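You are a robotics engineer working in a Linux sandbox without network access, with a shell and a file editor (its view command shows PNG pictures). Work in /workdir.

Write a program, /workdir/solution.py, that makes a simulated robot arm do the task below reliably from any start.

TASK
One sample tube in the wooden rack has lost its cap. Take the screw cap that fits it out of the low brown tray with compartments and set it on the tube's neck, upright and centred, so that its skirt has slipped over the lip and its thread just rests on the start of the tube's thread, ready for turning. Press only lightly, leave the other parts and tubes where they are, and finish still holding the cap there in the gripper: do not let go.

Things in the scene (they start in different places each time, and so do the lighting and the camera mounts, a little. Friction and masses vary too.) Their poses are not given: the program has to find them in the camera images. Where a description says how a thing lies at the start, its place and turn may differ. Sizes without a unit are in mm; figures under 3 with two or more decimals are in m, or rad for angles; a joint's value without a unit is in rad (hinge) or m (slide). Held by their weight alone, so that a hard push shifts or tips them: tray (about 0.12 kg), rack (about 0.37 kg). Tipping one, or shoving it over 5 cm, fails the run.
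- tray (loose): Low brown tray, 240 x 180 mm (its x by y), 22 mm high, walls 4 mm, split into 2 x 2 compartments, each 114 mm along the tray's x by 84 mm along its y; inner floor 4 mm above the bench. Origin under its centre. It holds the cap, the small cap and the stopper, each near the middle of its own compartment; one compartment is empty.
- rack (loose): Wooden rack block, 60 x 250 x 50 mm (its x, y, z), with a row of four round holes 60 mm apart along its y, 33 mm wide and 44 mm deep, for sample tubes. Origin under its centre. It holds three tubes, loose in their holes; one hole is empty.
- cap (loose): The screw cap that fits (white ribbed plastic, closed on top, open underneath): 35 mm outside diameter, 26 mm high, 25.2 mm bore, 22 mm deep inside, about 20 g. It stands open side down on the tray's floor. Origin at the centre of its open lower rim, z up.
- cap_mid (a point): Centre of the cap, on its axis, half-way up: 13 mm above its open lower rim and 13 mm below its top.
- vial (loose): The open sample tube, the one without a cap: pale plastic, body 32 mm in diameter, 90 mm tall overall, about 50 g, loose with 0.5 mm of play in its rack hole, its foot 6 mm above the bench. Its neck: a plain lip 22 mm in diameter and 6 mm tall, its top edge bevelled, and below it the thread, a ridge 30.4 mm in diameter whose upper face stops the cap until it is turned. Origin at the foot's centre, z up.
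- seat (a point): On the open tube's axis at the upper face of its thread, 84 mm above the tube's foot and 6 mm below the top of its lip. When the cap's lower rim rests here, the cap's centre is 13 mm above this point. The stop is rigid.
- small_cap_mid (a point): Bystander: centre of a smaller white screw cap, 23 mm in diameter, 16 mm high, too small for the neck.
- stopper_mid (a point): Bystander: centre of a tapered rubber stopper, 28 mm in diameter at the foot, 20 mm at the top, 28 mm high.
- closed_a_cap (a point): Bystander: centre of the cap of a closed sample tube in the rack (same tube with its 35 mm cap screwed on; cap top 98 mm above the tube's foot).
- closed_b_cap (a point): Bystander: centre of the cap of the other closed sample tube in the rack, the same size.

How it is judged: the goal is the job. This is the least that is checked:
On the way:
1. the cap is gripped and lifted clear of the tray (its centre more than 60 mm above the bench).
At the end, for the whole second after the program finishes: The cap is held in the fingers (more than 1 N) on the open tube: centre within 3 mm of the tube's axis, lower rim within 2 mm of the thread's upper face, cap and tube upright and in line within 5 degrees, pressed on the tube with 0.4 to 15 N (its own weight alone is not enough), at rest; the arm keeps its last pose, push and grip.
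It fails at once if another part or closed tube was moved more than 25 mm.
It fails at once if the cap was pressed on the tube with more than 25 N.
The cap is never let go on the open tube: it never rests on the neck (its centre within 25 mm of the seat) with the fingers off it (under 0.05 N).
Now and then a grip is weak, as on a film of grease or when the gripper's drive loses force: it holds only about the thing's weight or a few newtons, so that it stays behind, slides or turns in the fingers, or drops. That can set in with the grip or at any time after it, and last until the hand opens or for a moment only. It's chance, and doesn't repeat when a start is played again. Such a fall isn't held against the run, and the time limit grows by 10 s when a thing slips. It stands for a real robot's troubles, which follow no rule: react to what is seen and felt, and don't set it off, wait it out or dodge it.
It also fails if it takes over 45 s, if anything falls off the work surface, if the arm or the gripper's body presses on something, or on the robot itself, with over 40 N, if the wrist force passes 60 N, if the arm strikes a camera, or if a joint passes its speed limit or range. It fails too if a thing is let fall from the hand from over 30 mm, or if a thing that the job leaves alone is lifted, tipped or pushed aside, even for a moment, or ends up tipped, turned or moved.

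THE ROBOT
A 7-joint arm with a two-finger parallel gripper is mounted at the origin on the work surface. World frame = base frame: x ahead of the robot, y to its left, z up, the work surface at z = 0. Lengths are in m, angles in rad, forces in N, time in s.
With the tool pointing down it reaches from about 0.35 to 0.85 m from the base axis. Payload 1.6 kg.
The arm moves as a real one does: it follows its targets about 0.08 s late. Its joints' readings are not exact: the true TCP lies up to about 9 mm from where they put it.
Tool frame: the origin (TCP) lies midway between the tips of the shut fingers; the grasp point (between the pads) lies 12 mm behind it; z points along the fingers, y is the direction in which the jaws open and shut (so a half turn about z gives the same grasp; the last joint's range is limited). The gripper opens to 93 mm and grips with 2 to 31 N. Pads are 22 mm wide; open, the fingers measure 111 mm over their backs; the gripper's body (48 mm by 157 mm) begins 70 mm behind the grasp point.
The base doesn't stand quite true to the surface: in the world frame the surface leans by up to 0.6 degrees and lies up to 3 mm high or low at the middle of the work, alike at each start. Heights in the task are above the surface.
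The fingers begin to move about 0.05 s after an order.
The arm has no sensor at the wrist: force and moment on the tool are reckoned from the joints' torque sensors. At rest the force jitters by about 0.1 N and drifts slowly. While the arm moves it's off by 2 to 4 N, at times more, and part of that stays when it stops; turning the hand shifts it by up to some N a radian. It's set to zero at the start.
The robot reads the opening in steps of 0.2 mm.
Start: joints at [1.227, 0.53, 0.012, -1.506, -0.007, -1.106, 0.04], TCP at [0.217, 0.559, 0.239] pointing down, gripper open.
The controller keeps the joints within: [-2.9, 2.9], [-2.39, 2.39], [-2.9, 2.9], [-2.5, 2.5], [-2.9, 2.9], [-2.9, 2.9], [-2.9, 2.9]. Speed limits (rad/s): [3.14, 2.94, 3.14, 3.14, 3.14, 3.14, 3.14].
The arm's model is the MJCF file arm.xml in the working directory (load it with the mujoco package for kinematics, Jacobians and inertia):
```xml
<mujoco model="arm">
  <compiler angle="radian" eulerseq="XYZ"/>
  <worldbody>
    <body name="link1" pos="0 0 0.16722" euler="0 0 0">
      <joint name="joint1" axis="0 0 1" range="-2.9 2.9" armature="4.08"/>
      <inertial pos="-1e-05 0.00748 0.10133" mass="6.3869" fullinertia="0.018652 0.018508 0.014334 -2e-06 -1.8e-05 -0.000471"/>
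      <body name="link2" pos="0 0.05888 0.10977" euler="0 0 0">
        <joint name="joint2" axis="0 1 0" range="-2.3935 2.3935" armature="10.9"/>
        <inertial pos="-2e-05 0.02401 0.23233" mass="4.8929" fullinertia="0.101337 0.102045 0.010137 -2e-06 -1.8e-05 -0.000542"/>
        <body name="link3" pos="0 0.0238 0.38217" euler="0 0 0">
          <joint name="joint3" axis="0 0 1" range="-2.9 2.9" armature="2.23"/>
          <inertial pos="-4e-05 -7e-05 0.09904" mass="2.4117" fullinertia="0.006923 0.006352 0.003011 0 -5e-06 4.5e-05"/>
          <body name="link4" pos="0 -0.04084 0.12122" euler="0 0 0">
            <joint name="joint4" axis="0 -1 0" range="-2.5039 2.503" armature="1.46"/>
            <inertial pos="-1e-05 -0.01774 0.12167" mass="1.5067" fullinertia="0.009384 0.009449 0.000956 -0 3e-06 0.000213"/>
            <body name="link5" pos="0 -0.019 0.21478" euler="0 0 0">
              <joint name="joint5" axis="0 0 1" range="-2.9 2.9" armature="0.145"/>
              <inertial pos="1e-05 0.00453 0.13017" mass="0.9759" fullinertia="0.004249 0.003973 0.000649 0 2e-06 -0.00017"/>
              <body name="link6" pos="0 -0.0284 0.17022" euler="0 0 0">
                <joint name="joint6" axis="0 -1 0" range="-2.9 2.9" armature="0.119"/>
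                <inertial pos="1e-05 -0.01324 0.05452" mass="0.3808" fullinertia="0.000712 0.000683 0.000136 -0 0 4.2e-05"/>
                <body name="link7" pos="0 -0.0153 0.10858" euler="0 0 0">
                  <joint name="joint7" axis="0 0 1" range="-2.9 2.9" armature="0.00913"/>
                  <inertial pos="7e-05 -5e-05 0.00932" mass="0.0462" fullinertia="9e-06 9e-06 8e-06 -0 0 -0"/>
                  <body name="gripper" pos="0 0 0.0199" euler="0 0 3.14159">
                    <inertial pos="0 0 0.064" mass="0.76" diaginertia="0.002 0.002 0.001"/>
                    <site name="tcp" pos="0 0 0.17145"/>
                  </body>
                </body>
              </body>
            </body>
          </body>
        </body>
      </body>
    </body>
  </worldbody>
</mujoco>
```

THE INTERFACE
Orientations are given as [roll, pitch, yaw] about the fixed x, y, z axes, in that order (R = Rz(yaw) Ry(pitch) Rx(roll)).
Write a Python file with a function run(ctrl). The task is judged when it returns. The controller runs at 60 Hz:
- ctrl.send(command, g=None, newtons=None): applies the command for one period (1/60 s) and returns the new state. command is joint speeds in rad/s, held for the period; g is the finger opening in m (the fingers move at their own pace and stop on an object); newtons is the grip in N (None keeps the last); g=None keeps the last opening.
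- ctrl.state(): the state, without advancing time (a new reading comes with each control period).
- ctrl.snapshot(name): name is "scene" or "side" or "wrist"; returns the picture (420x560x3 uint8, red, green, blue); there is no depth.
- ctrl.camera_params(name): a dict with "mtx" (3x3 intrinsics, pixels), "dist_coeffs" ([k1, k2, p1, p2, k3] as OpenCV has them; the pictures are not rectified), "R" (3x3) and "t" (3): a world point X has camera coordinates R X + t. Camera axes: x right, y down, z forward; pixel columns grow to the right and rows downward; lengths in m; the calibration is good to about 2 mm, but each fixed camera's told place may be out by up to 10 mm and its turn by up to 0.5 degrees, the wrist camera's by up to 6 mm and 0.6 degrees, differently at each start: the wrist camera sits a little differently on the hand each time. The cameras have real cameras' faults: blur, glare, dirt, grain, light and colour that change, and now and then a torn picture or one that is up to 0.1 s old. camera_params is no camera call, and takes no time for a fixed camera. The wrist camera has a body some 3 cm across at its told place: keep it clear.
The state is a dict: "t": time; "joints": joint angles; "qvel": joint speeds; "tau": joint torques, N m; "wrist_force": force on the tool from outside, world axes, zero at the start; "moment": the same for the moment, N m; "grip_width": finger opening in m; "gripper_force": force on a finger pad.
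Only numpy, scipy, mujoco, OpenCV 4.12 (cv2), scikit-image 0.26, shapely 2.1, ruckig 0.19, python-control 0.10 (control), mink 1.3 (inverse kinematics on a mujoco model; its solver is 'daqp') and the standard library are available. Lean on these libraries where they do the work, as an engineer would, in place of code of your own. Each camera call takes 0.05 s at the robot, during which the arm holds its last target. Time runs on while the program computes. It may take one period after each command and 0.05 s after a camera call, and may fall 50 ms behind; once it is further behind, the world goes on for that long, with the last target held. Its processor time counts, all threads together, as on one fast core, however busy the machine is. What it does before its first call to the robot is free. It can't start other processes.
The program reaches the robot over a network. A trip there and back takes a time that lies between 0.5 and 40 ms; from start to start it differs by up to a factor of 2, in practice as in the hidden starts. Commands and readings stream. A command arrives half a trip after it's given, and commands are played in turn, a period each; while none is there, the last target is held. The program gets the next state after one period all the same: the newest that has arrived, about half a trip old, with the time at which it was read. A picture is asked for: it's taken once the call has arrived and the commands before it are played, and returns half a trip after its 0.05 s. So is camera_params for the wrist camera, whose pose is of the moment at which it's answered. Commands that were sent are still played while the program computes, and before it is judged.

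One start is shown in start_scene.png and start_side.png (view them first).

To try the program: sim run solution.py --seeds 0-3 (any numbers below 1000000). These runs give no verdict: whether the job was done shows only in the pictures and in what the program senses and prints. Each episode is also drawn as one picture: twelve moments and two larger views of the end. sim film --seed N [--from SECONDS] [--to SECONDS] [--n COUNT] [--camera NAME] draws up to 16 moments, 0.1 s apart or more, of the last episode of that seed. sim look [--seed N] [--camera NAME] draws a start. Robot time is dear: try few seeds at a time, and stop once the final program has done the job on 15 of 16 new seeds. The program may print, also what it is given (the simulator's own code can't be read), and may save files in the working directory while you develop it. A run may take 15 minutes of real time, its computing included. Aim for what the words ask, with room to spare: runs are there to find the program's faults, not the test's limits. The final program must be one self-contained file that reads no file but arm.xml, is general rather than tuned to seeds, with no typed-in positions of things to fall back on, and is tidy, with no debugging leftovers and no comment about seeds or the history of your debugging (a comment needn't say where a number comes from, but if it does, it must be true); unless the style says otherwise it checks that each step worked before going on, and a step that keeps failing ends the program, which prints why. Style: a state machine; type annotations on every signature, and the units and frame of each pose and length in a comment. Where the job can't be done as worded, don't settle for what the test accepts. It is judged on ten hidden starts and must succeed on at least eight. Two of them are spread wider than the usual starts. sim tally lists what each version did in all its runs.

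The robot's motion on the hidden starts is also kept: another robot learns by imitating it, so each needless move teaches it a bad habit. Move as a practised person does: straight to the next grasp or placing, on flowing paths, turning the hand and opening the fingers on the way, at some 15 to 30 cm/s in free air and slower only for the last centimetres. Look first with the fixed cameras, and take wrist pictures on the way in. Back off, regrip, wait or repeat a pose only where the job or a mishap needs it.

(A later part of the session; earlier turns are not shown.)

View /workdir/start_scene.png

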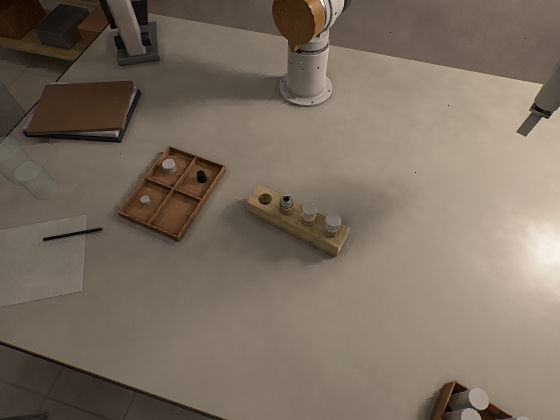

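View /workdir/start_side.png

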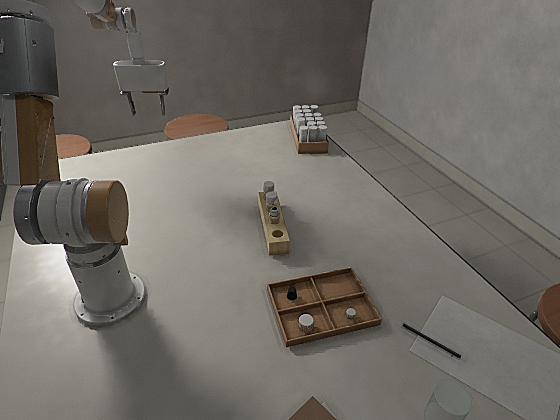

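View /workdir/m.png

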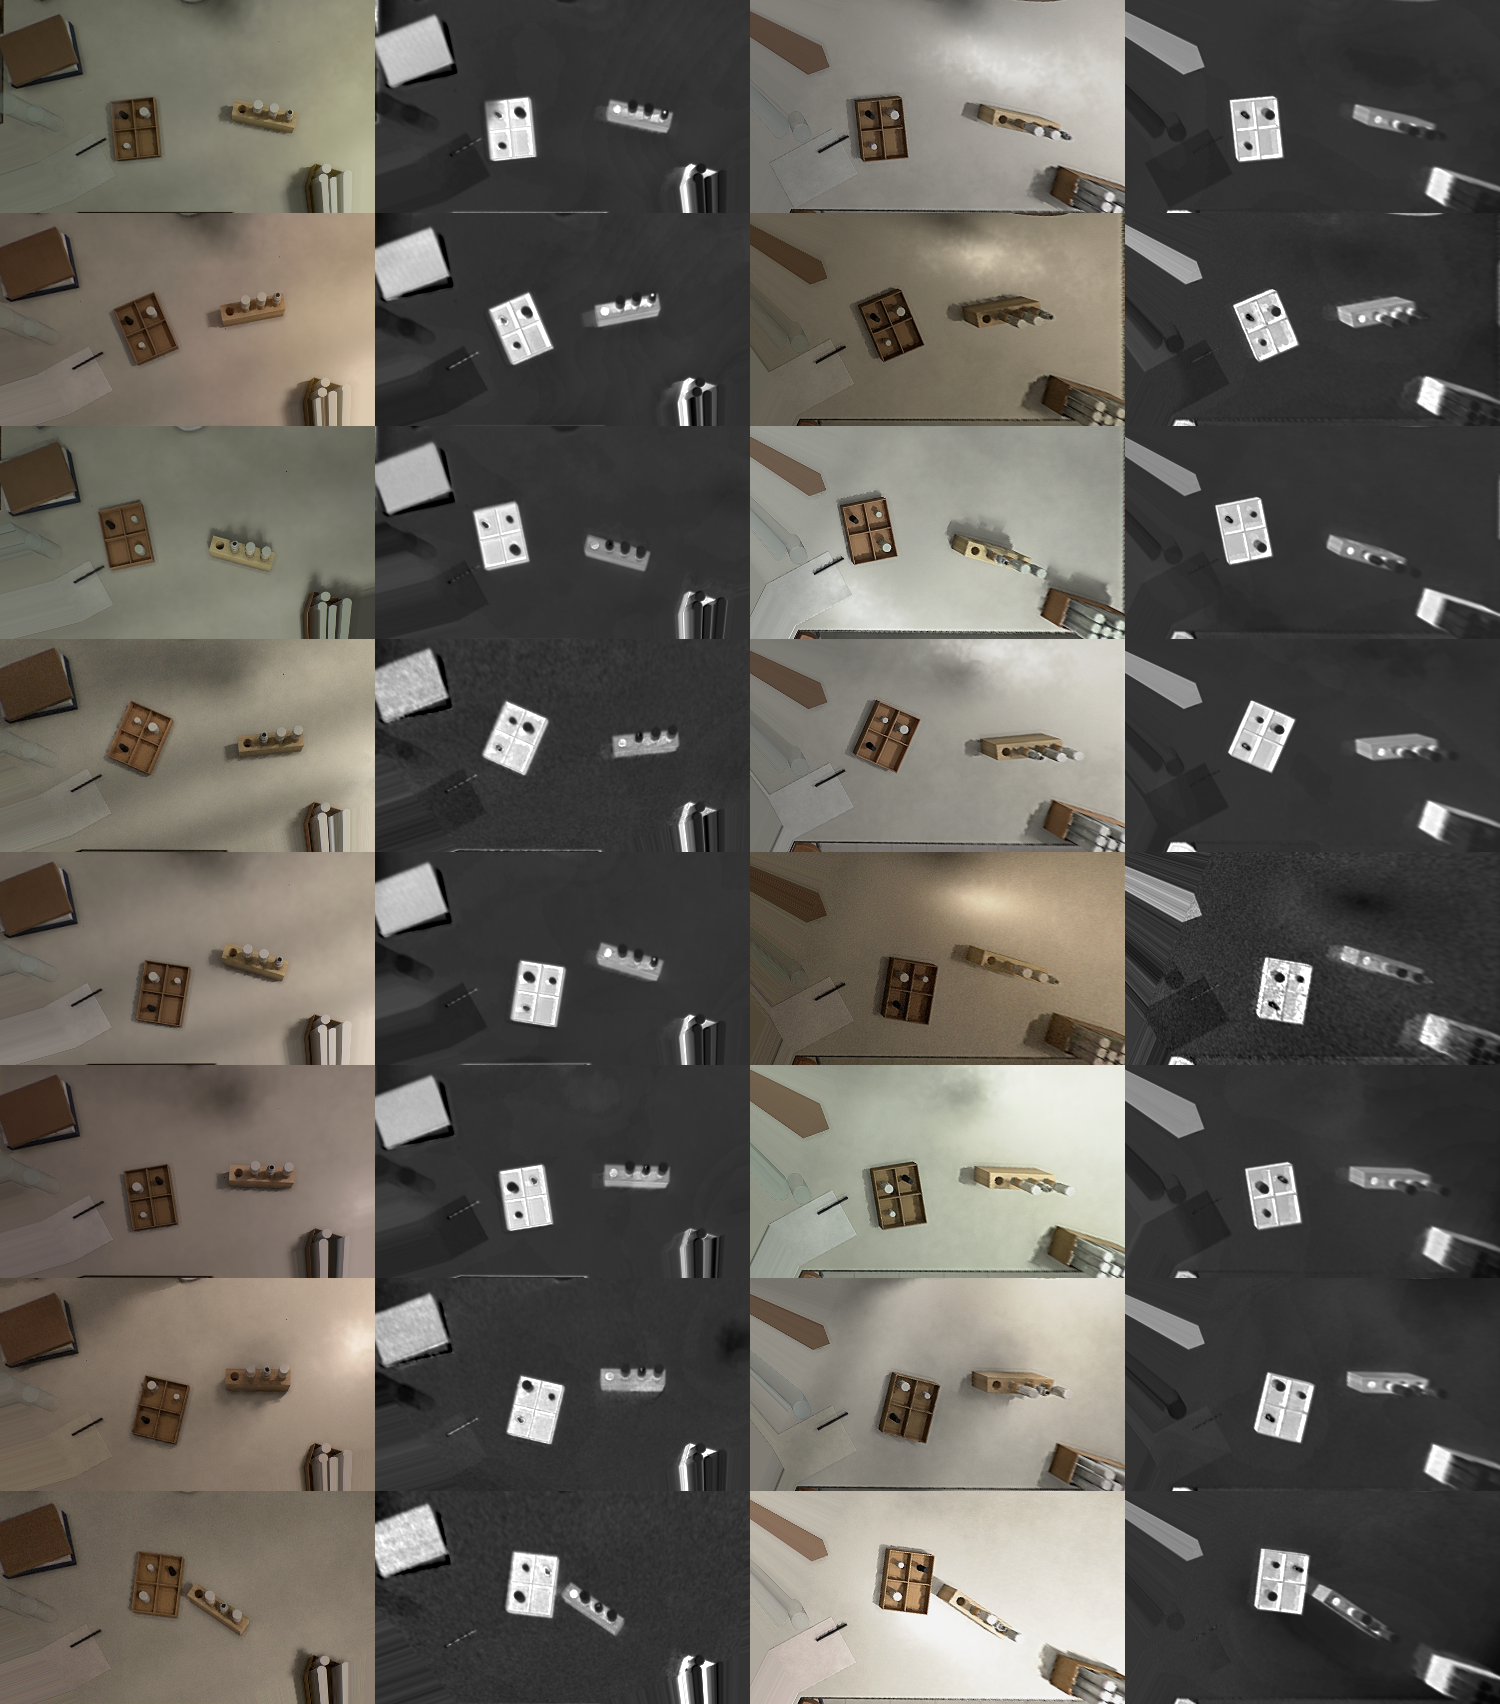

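```bash
cd /workdir; cat > base.py <<'E'
from __future__ import annotations
from dataclasses import dataclass
from typing import Any, Iterator
import cv2, mujoco, numpy as np, ruckig
from scipy.spatial.transform import Rotation
from scipy.interpolate import BSpline
cv2.setNumThreads(1)
Array=np.ndarray
DT=1/60
UP=np.array([0.,0,1])
TRAY=np.array([.24,.18,.022]); RACK=np.array([.06,.25,.05])
@dataclass
class View:
    image: np.ndarray; mtx: np.ndarray; dist: np.ndarray; R: np.ndarray; t: np.ndarray
    @property
    def eye(self): return -self.R.T@self.t
    def project(self,p):
        c=p@self.R.T+self.t
        z=np.maximum(c[...,2],1e-3); x=np.clip(c[...,0]/z,-1.3,1.3); y=np.clip(c[...,1]/z,-1.3,1.3)
        k1,k2,p1,p2,k3=self.dist; r2=x*x+y*y; g=1+r2*(k1+r2*(k2+r2*k3))
        u=x*g+2*p1*x*y+p2*(r2+2*x*x); v=y*g+p1*(r2+2*y*y)+2*p2*x*y
        return np.stack([self.mtx[0,0]*u+self.mtx[0,2],self.mtx[1,1]*v+self.mtx[1,2]],-1)
def mk(im,p): return View(im,p['mtx'],p['dist_coeffs'],p['R'],p['t'])
def sample(im,px): return cv2.remap(im,px.astype(np.float32),None,cv2.INTER_LINEAR,borderMode=cv2.BORDER_REPLICATE)
def rot_z(a): return Rotation.from_euler('z',a).as_matrix()
def brownness(im):
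    f=cv2.GaussianBlur(im.astype(np.float32),(0,0),0.8)+4
    w=np.log(f[...,0]/f[...,2])
    s=cv2.resize(np.clip(w*100+100,0,255).astype(np.uint8),None,fx=.25,fy=.25,interpolation=cv2.INTER_AREA)
    bg=(cv2.resize(cv2.medianBlur(s,41),w.shape[::-1]).astype(np.float32)-100)/100
    return w-bg
def paleness(im): return np.log(cv2.GaussianBlur(im[...,2].astype(np.float32),(0,0),0.6)+10)
def grid(xs,ys,z):
    X,Y=np.meshgrid(xs,ys,indexing='ij'); return np.stack([X,Y,np.full_like(X,z)],-1)
def circle(r,z,n):
    a=np.arange(n)*2*np.pi/n; return np.stack([r*np.cos(a),r*np.sin(a),np.full(n,z)],-1)
CELL=.006
def match_box(plan,pts,size,allowed):
    k=np.arange(-29,30)*CELL; g=grid(k,k,0); best=(-np.inf,None,0)
    for yaw in np.radians(np.arange(-90,90,6)):
        d=np.max(np.abs(g@rot_z(yaw))[...,:2]-size[:2]/2,-1)
        ins=d<0; out=(d>.006)&(d<.024)
        s=np.where(allowed,cv2.filter2D(plan,-1,(ins/ins.sum()-out/out.sum()).astype(np.float32)),-1)
        i=np.unravel_index(s.argmax(),s.shape)
        if s[i]>best[0]: best=(s[i],pts[i]*[1,1,0],yaw)
    return best
def refine_box(view,brown,pos,yaw,size):
    corners=np.array([[x,y,z] for x in(-.5,.5) for y in(-.5,.5) for z in (0,1)])*size
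    for step in (.005,.0015):
        px=view.project(corners@rot_z(yaw).T+pos)
        h=cv2.convexHull(px.astype(np.float32),returnPoints=False).ravel(); P=[];N=[]
        for a,b in zip(h,np.roll(h,-1)):
            e=px[b]-px[a]; n=np.array([e[1],-e[0]])/np.linalg.norm(e); n*=np.sign(n@(px[a]-px.mean(0)))
            for s in np.linspace(.08,.92,max(2,int(np.linalg.norm(e)/5))):
                P.append(corners[a]+s*(corners[b]-corners[a]));N.append(n)
        P=np.array(P);N=np.array(N)*(1+300*step)
        o=np.arange(-4,5)*step; cand=grid(o,o,0).reshape(-1,3)+pos; res=[]
        for y in yaw+np.arange(-3,4)*step*6:
            px=view.project(cand[:,None]+P@rot_z(y).T)
            s=np.clip(sample(brown,px-N)-sample(brown,px+N),-.05,.6).mean(1)
            res.append((s.max(),cand[s.argmax()],y))
        _,pos,yaw=max(res,key=lambda r:r[0])
    return pos,yaw
def spot(view,pale,centre,reach,inner,outer,sign):
    c=centre+reach
    a=sign*sample(pale,view.project(c[:,None]+inner)); b=sign*sample(pale,view.project(c[:,None]+outer))
    s=a.mean(1)-np.sort(b,1)[:,b.shape[1]//3:].mean(1)
    return s.max(),c[s.argmax()]
def survey(views):
    br=[brownness(v.image) for v in views]; pale=[paleness(v.image) for v in views]
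    pts=grid(np.arange(.05,1.0,CELL),np.arange(-.85,.85,CELL),.018)
    plan=np.mean([np.clip(sample(b,v.project(pts))/.22,0,1) for v,b in zip(views,br)],0)**2
    r=np.linalg.norm(pts[...,:2],axis=-1); ok=(r>.3)&(r<.85)
    st,tp,ty=match_box(plan,pts,TRAY,ok)
    intray=np.all(np.abs((pts-tp)@rot_z(ty))[...,:2]<TRAY[:2]/2+.012,-1)
    sr,rp,ry=match_box(np.where(intray,0,plan).astype(np.float32),pts,RACK,ok)
    caps=[];vials=[];T=[];K=[]
    for v,b,p in zip(views,br,pale):
        pos,yaw=refine_box(v,b,tp,ty,TRAY);R=rot_z(yaw);T.append((pos,yaw))
        reach=grid(np.arange(-.036,.037,.002),np.arange(-.024,.025,.002),0).reshape(-1,3)@R.T
        caps.append([spot(v,p,pos+R@[x,y,.004],reach,np.vstack([circle(.014,.026,12),circle(.006,.026,4),circle(.012,.008,8)]),circle(.028,.016,18),1) for x in(-.059,.059) for y in(-.044,.044)])
        pos,yaw=refine_box(v,b,rp,ry,RACK);R=rot_z(yaw);K.append((pos,yaw))
        o=np.arange(-.008,.0081,.001);reach=grid(o,o,0).reshape(-1,3)
        vials.append([spot(v,p,pos+R@[0,y,.09],reach,circle(.003,.006,6),circle(.0108,.005,18),-1) for y in(-.09,-.03,.03,.09)])
    return st,sr,T,K,caps,vials

class Arm:
    def __init__(s,ctrl):
        s.m=mujoco.MjModel.from_xml_path('arm.xml');s.d=mujoco.MjData(s.m);s.ctrl=ctrl
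        s.st=ctrl.state();s.q=np.array(s.st['joints']);s.pos,R=s.fk(s.q);s.yaw=np.arctan2(R[1,0],R[0,0]);s.log=[]
    def fk(s,q):
        s.d.qpos[:]=q;mujoco.mj_kinematics(s.m,s.d);return s.d.site_xpos[0].copy(),s.d.site_xmat[0].reshape(3,3).copy()
    def step(s,pos,yaw,g=None,n=None):
        Rt=rot_z(yaw)@np.diag([1.,-1,-1]);q=s.q.copy();J=np.zeros((6,7))
        for i in range(2):
            p,R=s.fk(q);mujoco.mj_comPos(s.m,s.d);mujoco.mj_jacSite(s.m,s.d,J[:3],J[3:],0);J[:,2]=0
            e=np.r_[pos-p,Rotation.from_matrix(Rt@R.T).as_rotvec()]
            q+=J.T@np.linalg.solve(J@J.T+1e-6*np.eye(6),e)
        v=(q-s.q)/DT;v/=max(1,np.abs(v).max()/2.2);s.q+=v*DT;s.pos=pos.copy();s.yaw=yaw
        s.st=s.ctrl.send(v,g,n);s.log.append(dict(s.st,cmd=pos.copy(),qc=s.q.copy(),tcp=s.fk(s.st['joints'])[0]))
    def move(s,pts,yaw=None,speed=.3,g=None):
        P=np.array([s.pos,*pts]);k=min(3,len(P)-1)
        sp=BSpline(np.r_[[0]*k,np.linspace(0,1,len(P)-k+1),[1]*k],P,k);u=np.linspace(0,1,400)
        L=np.r_[0,np.cumsum(np.linalg.norm(np.diff(sp(u),axis=0),axis=1))]
        inp=ruckig.InputParameter(1);inp.current_position=[0];inp.target_position=[L[-1]];inp.max_velocity=[speed];inp.max_acceleration=[.7];inp.max_jerk=[4]
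        tr=ruckig.Trajectory(1);ruckig.Ruckig(1).calculate(inp,tr);y0=s.yaw;yaw=y0 if yaw is None else yaw
        for t in np.arange(DT,tr.duration+DT,DT):
            l=tr.at_time(min(t,tr.duration))[0][0];f=l/L[-1]
            s.step(sp(np.interp(l,L,u)),y0+(yaw-y0)*f*f*(3-2*f),g)
    def hold(s,T,g=None,n=None):
        for i in range(round(T/DT)): s.step(s.pos,s.yaw,g,n)
E
cat > t_fx.py <<'E'
from base import *
import glob,pickle,time
np.set_printoptions(precision=3,suppress=True,linewidth=200)
for f in sorted(glob.glob('data/p_*.pkl')):
    d=pickle.load(open(f,'rb'));t=time.process_time()
    st,sr,T,K,c,v=survey([mk(d[n][0],d[n+'_p']) for n in('scene','side')])
    print(f,'%.2f %.2f t=%.2f'%(st,sr,time.process_time()-t),np.degrees([x[1] for x in T+K]))
    for a in(c,v):
        S=np.array([[x[0] for x in r] for r in a]);i=S.sum(0).argmax();print('   ',S[0],S[1],a[0][i][1],a[1][i][1])
E
python t_fx.py
```

```text
data/p_000.pkl 0.87 0.78 t=0.21 [  5.484   6.    -11.484 -12.516]
    [0.199 1.03  0.438 0.145] [0.263 0.887 0.373 0.066] [ 0.547 -0.171  0.004] [ 0.555 -0.177  0.004]
    [ 0.018  0.002 -0.001  1.371] [0.27  0.059 0.088 0.265] [0.585 0.391 0.09 ] [0.601 0.406 0.09 ]
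data/p_001.pkl 0.87 0.64 t=0.21 [22.797 23.312 11.312  9.25 ]
    [0.286 1.034 0.449 0.118] [0.378 0.998 0.347 0.072] [ 0.493 -0.144  0.004] [ 0.49  -0.152  0.004]
    [-0.073  0.003  0.001  1.317] [0.007 0.107 0.06  0.703] [0.474 0.346 0.09 ] [0.475 0.334 0.09 ]
data/p_002.pkl 0.75 0.66 t=0.21 [ 12.     12.    -15.594 -16.109]
    [0.1   0.336 0.094 0.791] [0.322 0.351 0.083 0.836] [ 0.595 -0.193  0.004] [ 0.581 -0.21   0.004]
    [0.051 1.168 0.007 0.013] [ 0.335  0.782 -0.013 -0.018] [0.605 0.187 0.09 ] [0.597 0.171 0.09 ]
data/p_003.pkl 0.86 0.74 t=0.20 [-23.484 -24.      6.      4.453]
    [0.395 0.747 0.278 0.104] [0.224 0.729 0.219 0.093] [ 0.453 -0.139  0.004] [ 0.458 -0.14   0.004]
    [-0.036  1.251  0.014  0.004] [-0.027  0.697  0.19   0.154] [0.522 0.298 0.09 ] [0.531 0.294 0.09 ]
data/p_004.pkl 0.85 0.73 t=0.20 [ -9.078  -9.078 -16.281 -16.453]
    [1.002 0.479 0.343 0.172] [0.937 0.357 0.348 0.075] [ 0.597 -0.134  0.004] [ 0.598 -0.137  0.004]
    [0.018 0.005 0.004 1.497] [ 0.105 -0.045  0.009  0.456] [0.566 0.355 0.09 ] [0.572 0.354 0.09 ]
data/p_005.pkl 0.87 0.67 t=0.20 [ 8.562  9.594 -2.047 -2.047]
    [0.962 0.33  0.463 0.168] [0.915 0.367 0.398 0.043] [ 0.588 -0.2    0.004] [ 0.59  -0.201  0.004]
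    [-0.005  0.002  1.461  0.001] [0.211 0.107 0.351 0.185] [0.548 0.323 0.09 ] [0.55  0.328 0.09 ]
data/p_006.pkl 0.87 0.68 t=0.20 [-13.203 -13.719  -0.704  -0.704]
    [1.097 0.494 0.294 0.069] [0.985 0.309 0.238 0.05 ] [ 0.529 -0.141  0.004] [ 0.53  -0.134  0.004]
    [-0.053 -0.01   1.293  0.004] [0.206 0.185 0.845 0.136] [0.507 0.307 0.09 ] [0.515 0.321 0.09 ]
data/p_007.pkl 0.83 0.59 t=0.21 [ -7.203  -7.203 -39.266 -34.281]
    [0.418 0.255 0.851 0.085] [0.214 0.305 0.711 0.108] [ 0.52  -0.173  0.004] [ 0.517 -0.165  0.004]
    [ 0.003 -0.001  0.037  0.013] [0.008 0.006 0.007 0.05 ] [ 0.324 -0.541  0.09 ] [ 0.342 -0.518  0.09 ]
```

```bash
cd /workdir; python - <<'E'
s=open('base.py').read()
a=s.index('def match_box');b=s.index('def refine_box')
s=s[:a]+'''def match_box(plan,pts,size,count):
    k=np.arange(-29,30)*CELL; g=grid(k,k,0); yaws=np.radians(np.arange(-90,90,6)); S=[]
    def mean(m): return cv2.filter2D(plan,-1,(m/m.sum()).astype(np.float32))
    for yaw in yaws:
        l=g@rot_z(yaw); d=np.max(np.abs(l)[...,:2]-size[:2]/2,-1)
        out=(d>.006)&(d<.024)
        S.append(mean(d<0)-np.maximum(mean(out&(l[...,0]>0)),mean(out&(l[...,0]<0))))
    r=np.linalg.norm(pts[...,:2],axis=-1); best=np.where((r>.3)&(r<.85),np.max(S,0),-1); which=np.argmax(S,0); res=[]
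    for _ in range(count):
        i=np.unravel_index(best.argmax(),best.shape); res.append((best[i],pts[i]*[1,1,0],yaws[which[i]]))
        best[np.linalg.norm(pts-pts[i],axis=-1)<.12]=-1
    return res
'''+s[b:]
a=s.index('def survey');b=s.index('class Arm')
s=s[:a]+'''def survey(views):
    br=[brownness(v.image) for v in views]; pale=[paleness(v.image) for v in views]
    pts=grid(np.arange(.05,1.0,CELL),np.arange(-.85,.85,CELL),.018)
    plan=np.prod([np.clip(sample(b,v.project(pts))/.22,0,1) for v,b in zip(views,br)],0)
    st,tp,ty=match_box(plan,pts,TRAY,1)[0]
    intray=np.all(np.abs((pts-tp)@rot_z(ty))[...,:2]<TRAY[:2]/2+.012,-1)
    cands=match_box(np.where(intray,0,plan).astype(np.float32),pts,RACK,3);print([round(float(c[0]),2) for c in cands])
    sr,rp,ry=cands[0]
    caps=[];vials=[];T=[];K=[]
    for v,b,p in zip(views,br,pale):
        pos,yaw=refine_box(v,b,tp,ty,TRAY);R=rot_z(yaw);T.append((pos,yaw))
        reach=grid(np.arange(-.036,.037,.002),np.arange(-.024,.025,.002),0).reshape(-1,3)@R.T
        caps.append([spot(v,p,pos+R@[x,y,.004],reach,np.vstack([circle(.014,.026,12),circle(.006,.026,4),circle(.012,.008,8)]),circle(.028,.016,18),1) for x in(-.059,.059) for y in(-.044,.044)])
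        pos,yaw=refine_box(v,b,rp,ry,RACK);R=rot_z(yaw);K.append((pos,yaw))
        o=np.arange(-.008,.0081,.001);reach=grid(o,o,0).reshape(-1,3)
        vials.append([spot(v,p,pos+R@[0,y,.09],reach,circle(.003,.006,6),circle(.0108,.005,18),-1) for y in(-.09,-.03,.03,.09)])
    return st,sr,T,K,caps,vials
def pick(a):
    S=np.array([[x[0] for x in r] for r in a]);i=S.sum(0).argmax();return (a[0][i][1]+a[1][i][1])/2

'''+s[b:]
open('base.py','w').write(s)
E
python t_fx.py | tail -14
cat base.py > probe2.py; cat >> probe2.py <<'E'
import pickle,os
def run(ctrl):
    np.set_printoptions(precision=4,suppress=True)
    a=Arm(ctrl);d={'shots':[]}
    for n in ('scene','side','wrist'): d[n]=[ctrl.snapshot(n)];d[n+'_p']=ctrl.camera_params(n)
    d['st']=ctrl.state()
    st,sr,T,K,c,v=survey([mk(d[n][0],d[n+'_p']) for n in('scene','side')])
    cap=pick(c);seat=pick(v);yaw=T[0][1]+np.pi/2;d.update(cap=cap,seat=seat,T=T,K=K)
    fw=rot_z(yaw)[:,0]
    def shot(tag):
        a.hold(.3);d['shots'].append((tag,ctrl.snapshot('wrist'),ctrl.camera_params('wrist'),ctrl.state()))
    a.move([seat+UP*.12-fw*.04,seat+UP*.08-fw*.04],yaw,g=.06);shot('v')
    a.move([seat+UP*.04-fw*.025]);shot('v')
    a.move([seat+UP*.035]);shot('v')
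    a.move([a.pos+UP*.05,cap+UP*.2,cap+UP*.11]);shot('c')
    a.move([cap+UP*.06]);shot('c')
    d['log']=a.log;k='%04d'%(abs(cap[0])*1e7%1e4);print(k,cap,seat)
    pickle.dump(d,open(f'data/p_w{k}.pkl','wb'))
E
sim run probe2.py --seeds 8-11
```

```text
    [1.002 0.479 0.343 0.172] [0.937 0.357 0.348 0.075] [ 0.597 -0.134  0.004] [ 0.598 -0.137  0.004]
    [ 0.034  0.026 -0.016  0.004] [0.105 0.143 0.1   0.341] [0.556 0.317 0.09 ] [0.572 0.35  0.09 ]
[0.69, 0.53, 0.38]
data/p_005.pkl 0.87 0.69 t=0.59 [ 8.562  9.594 -2.047 -2.047]
    [0.962 0.33  0.463 0.168] [0.915 0.367 0.398 0.043] [ 0.588 -0.2    0.004] [ 0.59  -0.201  0.004]
    [-0.005  0.002  1.461  0.001] [0.19  0.123 0.356 0.199] [0.548 0.323 0.09 ] [0.55  0.328 0.09 ]
[0.72, 0.57, 0.38]
data/p_006.pkl 0.87 0.72 t=0.60 [-13.203 -13.719  -0.704  -0.704]
    [1.097 0.494 0.294 0.069] [0.985 0.309 0.238 0.05 ] [ 0.529 -0.141  0.004] [ 0.53  -0.134  0.004]
    [-0.058 -0.009  1.288  0.004] [0.203 0.185 0.844 0.141] [0.508 0.307 0.09 ] [0.515 0.322 0.09 ]
[0.7, 0.57, 0.38]
data/p_007.pkl 0.84 0.70 t=0.60 [ -7.203  -7.203 -25.015 -28.797]
    [0.418 0.255 0.851 0.085] [0.214 0.305 0.711 0.108] [ 0.52  -0.173  0.004] [ 0.517 -0.165  0.004]
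    [0.224 0.02  0.072 0.06 ] [0.013 0.017 0.015 0.11 ] [ 0.262 -0.69   0.09 ] [ 0.226 -0.635  0.09 ]
seed 8: ran (13.9 s, 0.64 s of it while the program computed)
  peaks (forces smoothed over 0.04 s; joint_speed as a share of its limit): {'wrist_N': 0.81, 'joint_speed': 0.46}
  printed:
    [0.85, 0.6, 0.5]
    5690 [ 0.5226 -0.0912  0.004 ] [ 0.2507 -0.683   0.09  ]
seed 9: ran (13.19 s, 0.63 s of it while the program computed)
  peaks (forces smoothed over 0.04 s; joint_speed as a share of its limit): {'wrist_N': 0.87, 'joint_speed': 0.45}
  printed:
    [0.81, 0.5, 0.49]
    3158 [ 0.5133 -0.3183  0.004 ] [ 0.2409 -0.6709  0.09  ]
seed 10: ran (13.25 s, 0.62 s of it while the program computed)
  peaks (forces smoothed over 0.04 s; joint_speed as a share of its limit): {'wrist_N': 0.85, 'joint_speed': 0.47}
  printed:
    [0.79, 0.65, 0.48]
    1992 [ 0.4642 -0.2321  0.004 ] [ 0.2462 -0.6724  0.09  ]
seed 11: ran (10.97 s, 0.7 s of it while the program computed)
  peaks (forces smoothed over 0.04 s; joint_speed as a share of its limit): {'wrist_N': 0.85, 'joint_speed': 0.2}
  printed:
    [0.65, 0.46, 0.34]
    8827 [ 0.4649 -0.3807  0.004 ] [0.4766 0.2006 0.09  ]
seed 8 drawn, picture: /workdir/pics/film_12_8.png
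seed 9 drawn, picture: /workdir/pics/film_12_9.png
seed 10 drawn, picture: /workdir/pics/film_12_10.png
seed 11 drawn, picture: /workdir/pics/film_12_11.png
4 run
```

```bash
cd /workdir; python - <<'E'
s=open('base.py').read()
a=s.index('def match_box');b=s.index('def refine_box')
s=s[:a]+'''def box_candidates(view,brown,size,count):
    k=np.arange(-.9,.9,CELL); pts=grid(k,k,size[2]/2); px=view.project(pts)
    plan=cv2.remap(np.clip(brown/.22,0,1)**2,px.astype(np.float32),None,cv2.INTER_LINEAR)
    nx,ny=(np.round(size[:2]/CELL/2).astype(int)); mid=((len(k)-1)/2,)*2
    best=np.zeros_like(plan); yaws=np.zeros_like(plan)
    for deg in range(-90,90,6):
        M=cv2.getRotationMatrix2D(mid,-deg,1); p=cv2.warpAffine(plan,M,plan.shape)
        a=cv2.blur(p,(2*ny+1,3)); b=cv2.blur(p,(3,2*nx+1))
        s=cv2.blur(p,(2*ny+1,2*nx+1))-np.maximum(np.roll(a,nx+4,0),np.roll(a,-nx-4,0))-.25*(np.roll(b,ny+3,1)+np.roll(b,-ny-3,1))
        s=cv2.warpAffine(s,M,plan.shape,flags=cv2.WARP_INVERSE_MAP)
        yaws[s>best]=np.radians(deg); best=np.maximum(best,s)
    r=np.linalg.norm(pts[...,:2],axis=-1); best[(r<.28)|(r>.88)]=0; res=[]
    while len(res)<count and best.max()>.25:
        i=np.unravel_index(best.argmax(),best.shape); res.append((float(best[i]),pts[i]*[1,1,0],float(yaws[i])))
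        cv2.circle(best,(int(i[1]),int(i[0])),round(.12/CELL),0,-1)
    return res
'''+s[b:]
s=s.replace("for step in (.005,.0015):","for step in (.005,.003,.0012):")
a=s.index('def survey');b=s.index('class Arm')
s=s[:a]+'''def cap_spots(v,p,pos,yaw):
    R=rot_z(yaw);reach=grid(np.arange(-.036,.037,.002),np.arange(-.024,.025,.002),0).reshape(-1,3)@R.T
    return [spot(v,p,pos+R@[x,y,.004],reach,np.vstack([circle(.014,.026,12),circle(.006,.026,4),circle(.012,.008,8)]),circle(.028,.016,18),1) for x in(-.059,.059) for y in(-.044,.044)]
def mouth_spots(v,p,pos,yaw):
    R=rot_z(yaw);o=np.arange(-.008,.0081,.001);reach=grid(o,o,0).reshape(-1,3)
    return [spot(v,p,pos+R@[0,y,.09],reach,circle(.003,.006,6),circle(.0108,.005,18),-1) for y in(-.09,-.03,.03,.09)]
def survey(views):
    br=[brownness(v.image) for v in views]; pale=[paleness(v.image) for v in views]; out=[]
    for size,spots in((TRAY,cap_spots),(RACK,mouth_spots)):
        res=[]
        for fit,p0,y0 in box_candidates(views[0],br[0],size,3):
            poses=[refine_box(v,b,p0,y0,size) for v,b in zip(views,br)]
            S=[spots(v,p,*po) for v,p,po in zip(views,pale,poses)]
            sc=np.array([[x[0] for x in r] for r in S]);i=sc.sum(0).argmax()
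            res.append((fit*sc[:,i].sum(),fit,sc[:,i],np.sort(sc.sum(0))[-2],(S[0][i][1]+S[1][i][1])/2,poses[0]))
        res.sort(key=lambda r:-r[0]);print('   ',' | '.join('%.2f %s 2nd %.2f'%r[1:4] for r in res),res[0][4]);out.append(res[0][4:])
    return out

'''+s[b:]
open('base.py','w').write(s)
E
cat > t_fx.py <<'E'
from base import *
import glob,pickle,time
np.set_printoptions(precision=2,suppress=True,linewidth=200)
for f in sorted(glob.glob('data/p_*.pkl')):
    d=pickle.load(open(f,'rb'));t=time.process_time()
    survey([mk(d[n][0],d[n+'_p']) for n in('scene','side')]);print(f,time.process_time()-t)
d=pickle.load(open('data/p_w8827.pkl','rb'))
a=[s[1] for s in d['shots']]+[d['wrist'][0]]
cv2.imwrite('m.png',np.vstack([np.hstack(a[:3]),np.hstack(a[3:])])[...,::-1])
E
python t_fx.py
```

View /workdir/m.png

```text
    0.92 [1.04 0.88] 2nd 0.80 | 0.60 [0.04 0.  ] 2nd 0.02 | 0.65 [ 0.01 -0.  ] 2nd 0.00 [ 0.55 -0.17  0.  ]
    0.83 [1.37 0.26] 2nd 0.28 | 0.28 [1.33 0.42] 2nd 0.19 | 0.29 [0.21 0.  ] 2nd 0.20 [0.59 0.4  0.09]
data/p_000.pkl 0.18978156299999993
    0.93 [1.03 0.99] 2nd 0.79 | 0.63 [0.23 0.  ] 2nd 0.08 | 0.65 [0.   0.01] 2nd -0.00 [ 0.49 -0.15  0.  ]
    0.81 [1.32 0.7 ] 2nd 0.01 | 0.33 [0.13 0.01] 2nd 0.12 | 0.47 [0.01 0.04] 2nd 0.01 [0.47 0.34 0.09]
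data/p_001.pkl 0.19319394300000003
    0.93 [0.8  0.84] 2nd 0.69 | 0.64 [0.03 0.  ] 2nd 0.01 | 0.65 [0.   0.01] 2nd 0.00 [ 0.59 -0.2   0.  ]
    0.80 [1.16 0.79] 2nd 0.39 | 0.33 [0.01 0.1 ] 2nd 0.08 | 0.48 [0.05 0.  ] 2nd 0.03 [0.6  0.18 0.09]
data/p_002.pkl 0.18796630199999997
    0.89 [0.74 0.73] 2nd 0.62 | 0.67 [0.18 0.  ] 2nd 0.07 | 0.65 [0.03 0.  ] 2nd 0.02 [ 0.46 -0.14  0.  ]
    0.83 [1.25 0.7 ] 2nd 0.20 | 0.42 [ 0.3 -0. ] 2nd 0.07 | 0.57 [ 0.12 -0.  ] 2nd 0.11 [0.53 0.3  0.09]
data/p_003.pkl 0.1898320229999999
    0.91 [1.01 0.95] 2nd 0.84 | 0.65 [0.22 0.  ] 2nd 0.09 | 0.66 [-0.    0.03] 2nd 0.02 [ 0.6  -0.14  0.  ]
    0.78 [1.49 0.45] 2nd 0.13 | 0.50 [0.16 0.07] 2nd 0.09 | 0.48 [0.05 0.  ] 2nd -0.00 [0.57 0.35 0.09]
data/p_004.pkl 0.19021593300000017
    0.92 [0.96 0.91] 2nd 0.86 | 0.65 [0.06 0.  ] 2nd 0.03 | 0.65 [0.01 0.01] 2nd 0.01 [ 0.59 -0.2   0.  ]
    0.81 [1.45 0.36] 2nd 0.20 | 0.52 [0.2  0.01] 2nd 0.08 | 0.35 [ 0.06 -0.  ] 2nd 0.02 [0.55 0.33 0.09]
data/p_005.pkl 0.18629838100000007
    0.94 [1.1  0.98] 2nd 0.79 | 0.64 [0.12 0.01] 2nd 0.03 | 0.64 [0.12 0.  ] 2nd 0.05 [ 0.53 -0.14  0.  ]
    0.82 [1.29 0.83] 2nd 0.16 | 0.53 [0.13 0.08] 2nd 0.11 | 0.26 [0.09 0.25] 2nd 0.18 [0.51 0.31 0.09]
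data/p_006.pkl 0.18383154999999984
    0.91 [0.85 0.71] 2nd 0.63 | 0.64 [0.08 0.02] 2nd 0.07 | 0.66 [0.03 0.01] 2nd 0.03 [ 0.52 -0.17  0.  ]
    0.69 [1.4  0.52] 2nd 0.36 | 0.44 [0.27 0.01] 2nd 0.10 | 0.27 [0.19 0.01] 2nd 0.16 [0.59 0.16 0.09]
data/p_007.pkl 0.1907019729999999
    0.93 [0.9  0.77] 2nd 0.75 | 0.68 [0.07 0.  ] 2nd 0.02 | 0.65 [0.01 0.  ] 2nd 0.01 [ 0.46 -0.23  0.  ]
    0.81 [1.57 0.68] 2nd 0.22 | 0.35 [ 0.12 -0.  ] 2nd 0.03 | 0.42 [0.02 0.06] 2nd 0.07 [0.6  0.11 0.09]
data/p_w1992.pkl 0.18361355999999995
    0.92 [0.76 0.69] 2nd 0.59 | 0.63 [0.02 0.  ] 2nd 0.02 | 0.65 [0.01 0.01] 2nd 0.01 [ 0.51 -0.32  0.  ]
    0.66 [0.93 0.81] 2nd 0.04 | 0.38 [ 0.35 -0.  ] 2nd 0.19 | 0.49 [0.12 0.  ] 2nd 0.09 [0.57 0.4  0.09]
data/p_w3158.pkl 0.18781355300000024
    0.93 [0.89 0.8 ] 2nd 0.77 | 0.54 [0.16 0.01] 2nd 0.13 | 0.63 [0.06 0.01] 2nd 0.01 [ 0.52 -0.09  0.  ]
    0.83 [1.83 0.69] 2nd 0.19 | 0.61 [0.07 0.06] 2nd 0.04 | 0.35 [ 0.07 -0.  ] 2nd 0.02 [0.47 0.18 0.09]
data/p_w5690.pkl 0.17783426800000024
    0.83 [0.66 0.69] 2nd 0.58 | 0.59 [0.16 0.  ] 2nd 0.05 | 0.66 [0. 0.] 2nd 0.00 [ 0.46 -0.38  0.  ]
    0.80 [1.79 0.29] 2nd 0.16 | 0.30 [0.   0.28] 2nd 0.06 | 0.28 [0.03 0.  ] 2nd 0.03 [0.48 0.2  0.09]
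data/p_w8827.pkl 0.1807810390000002
```

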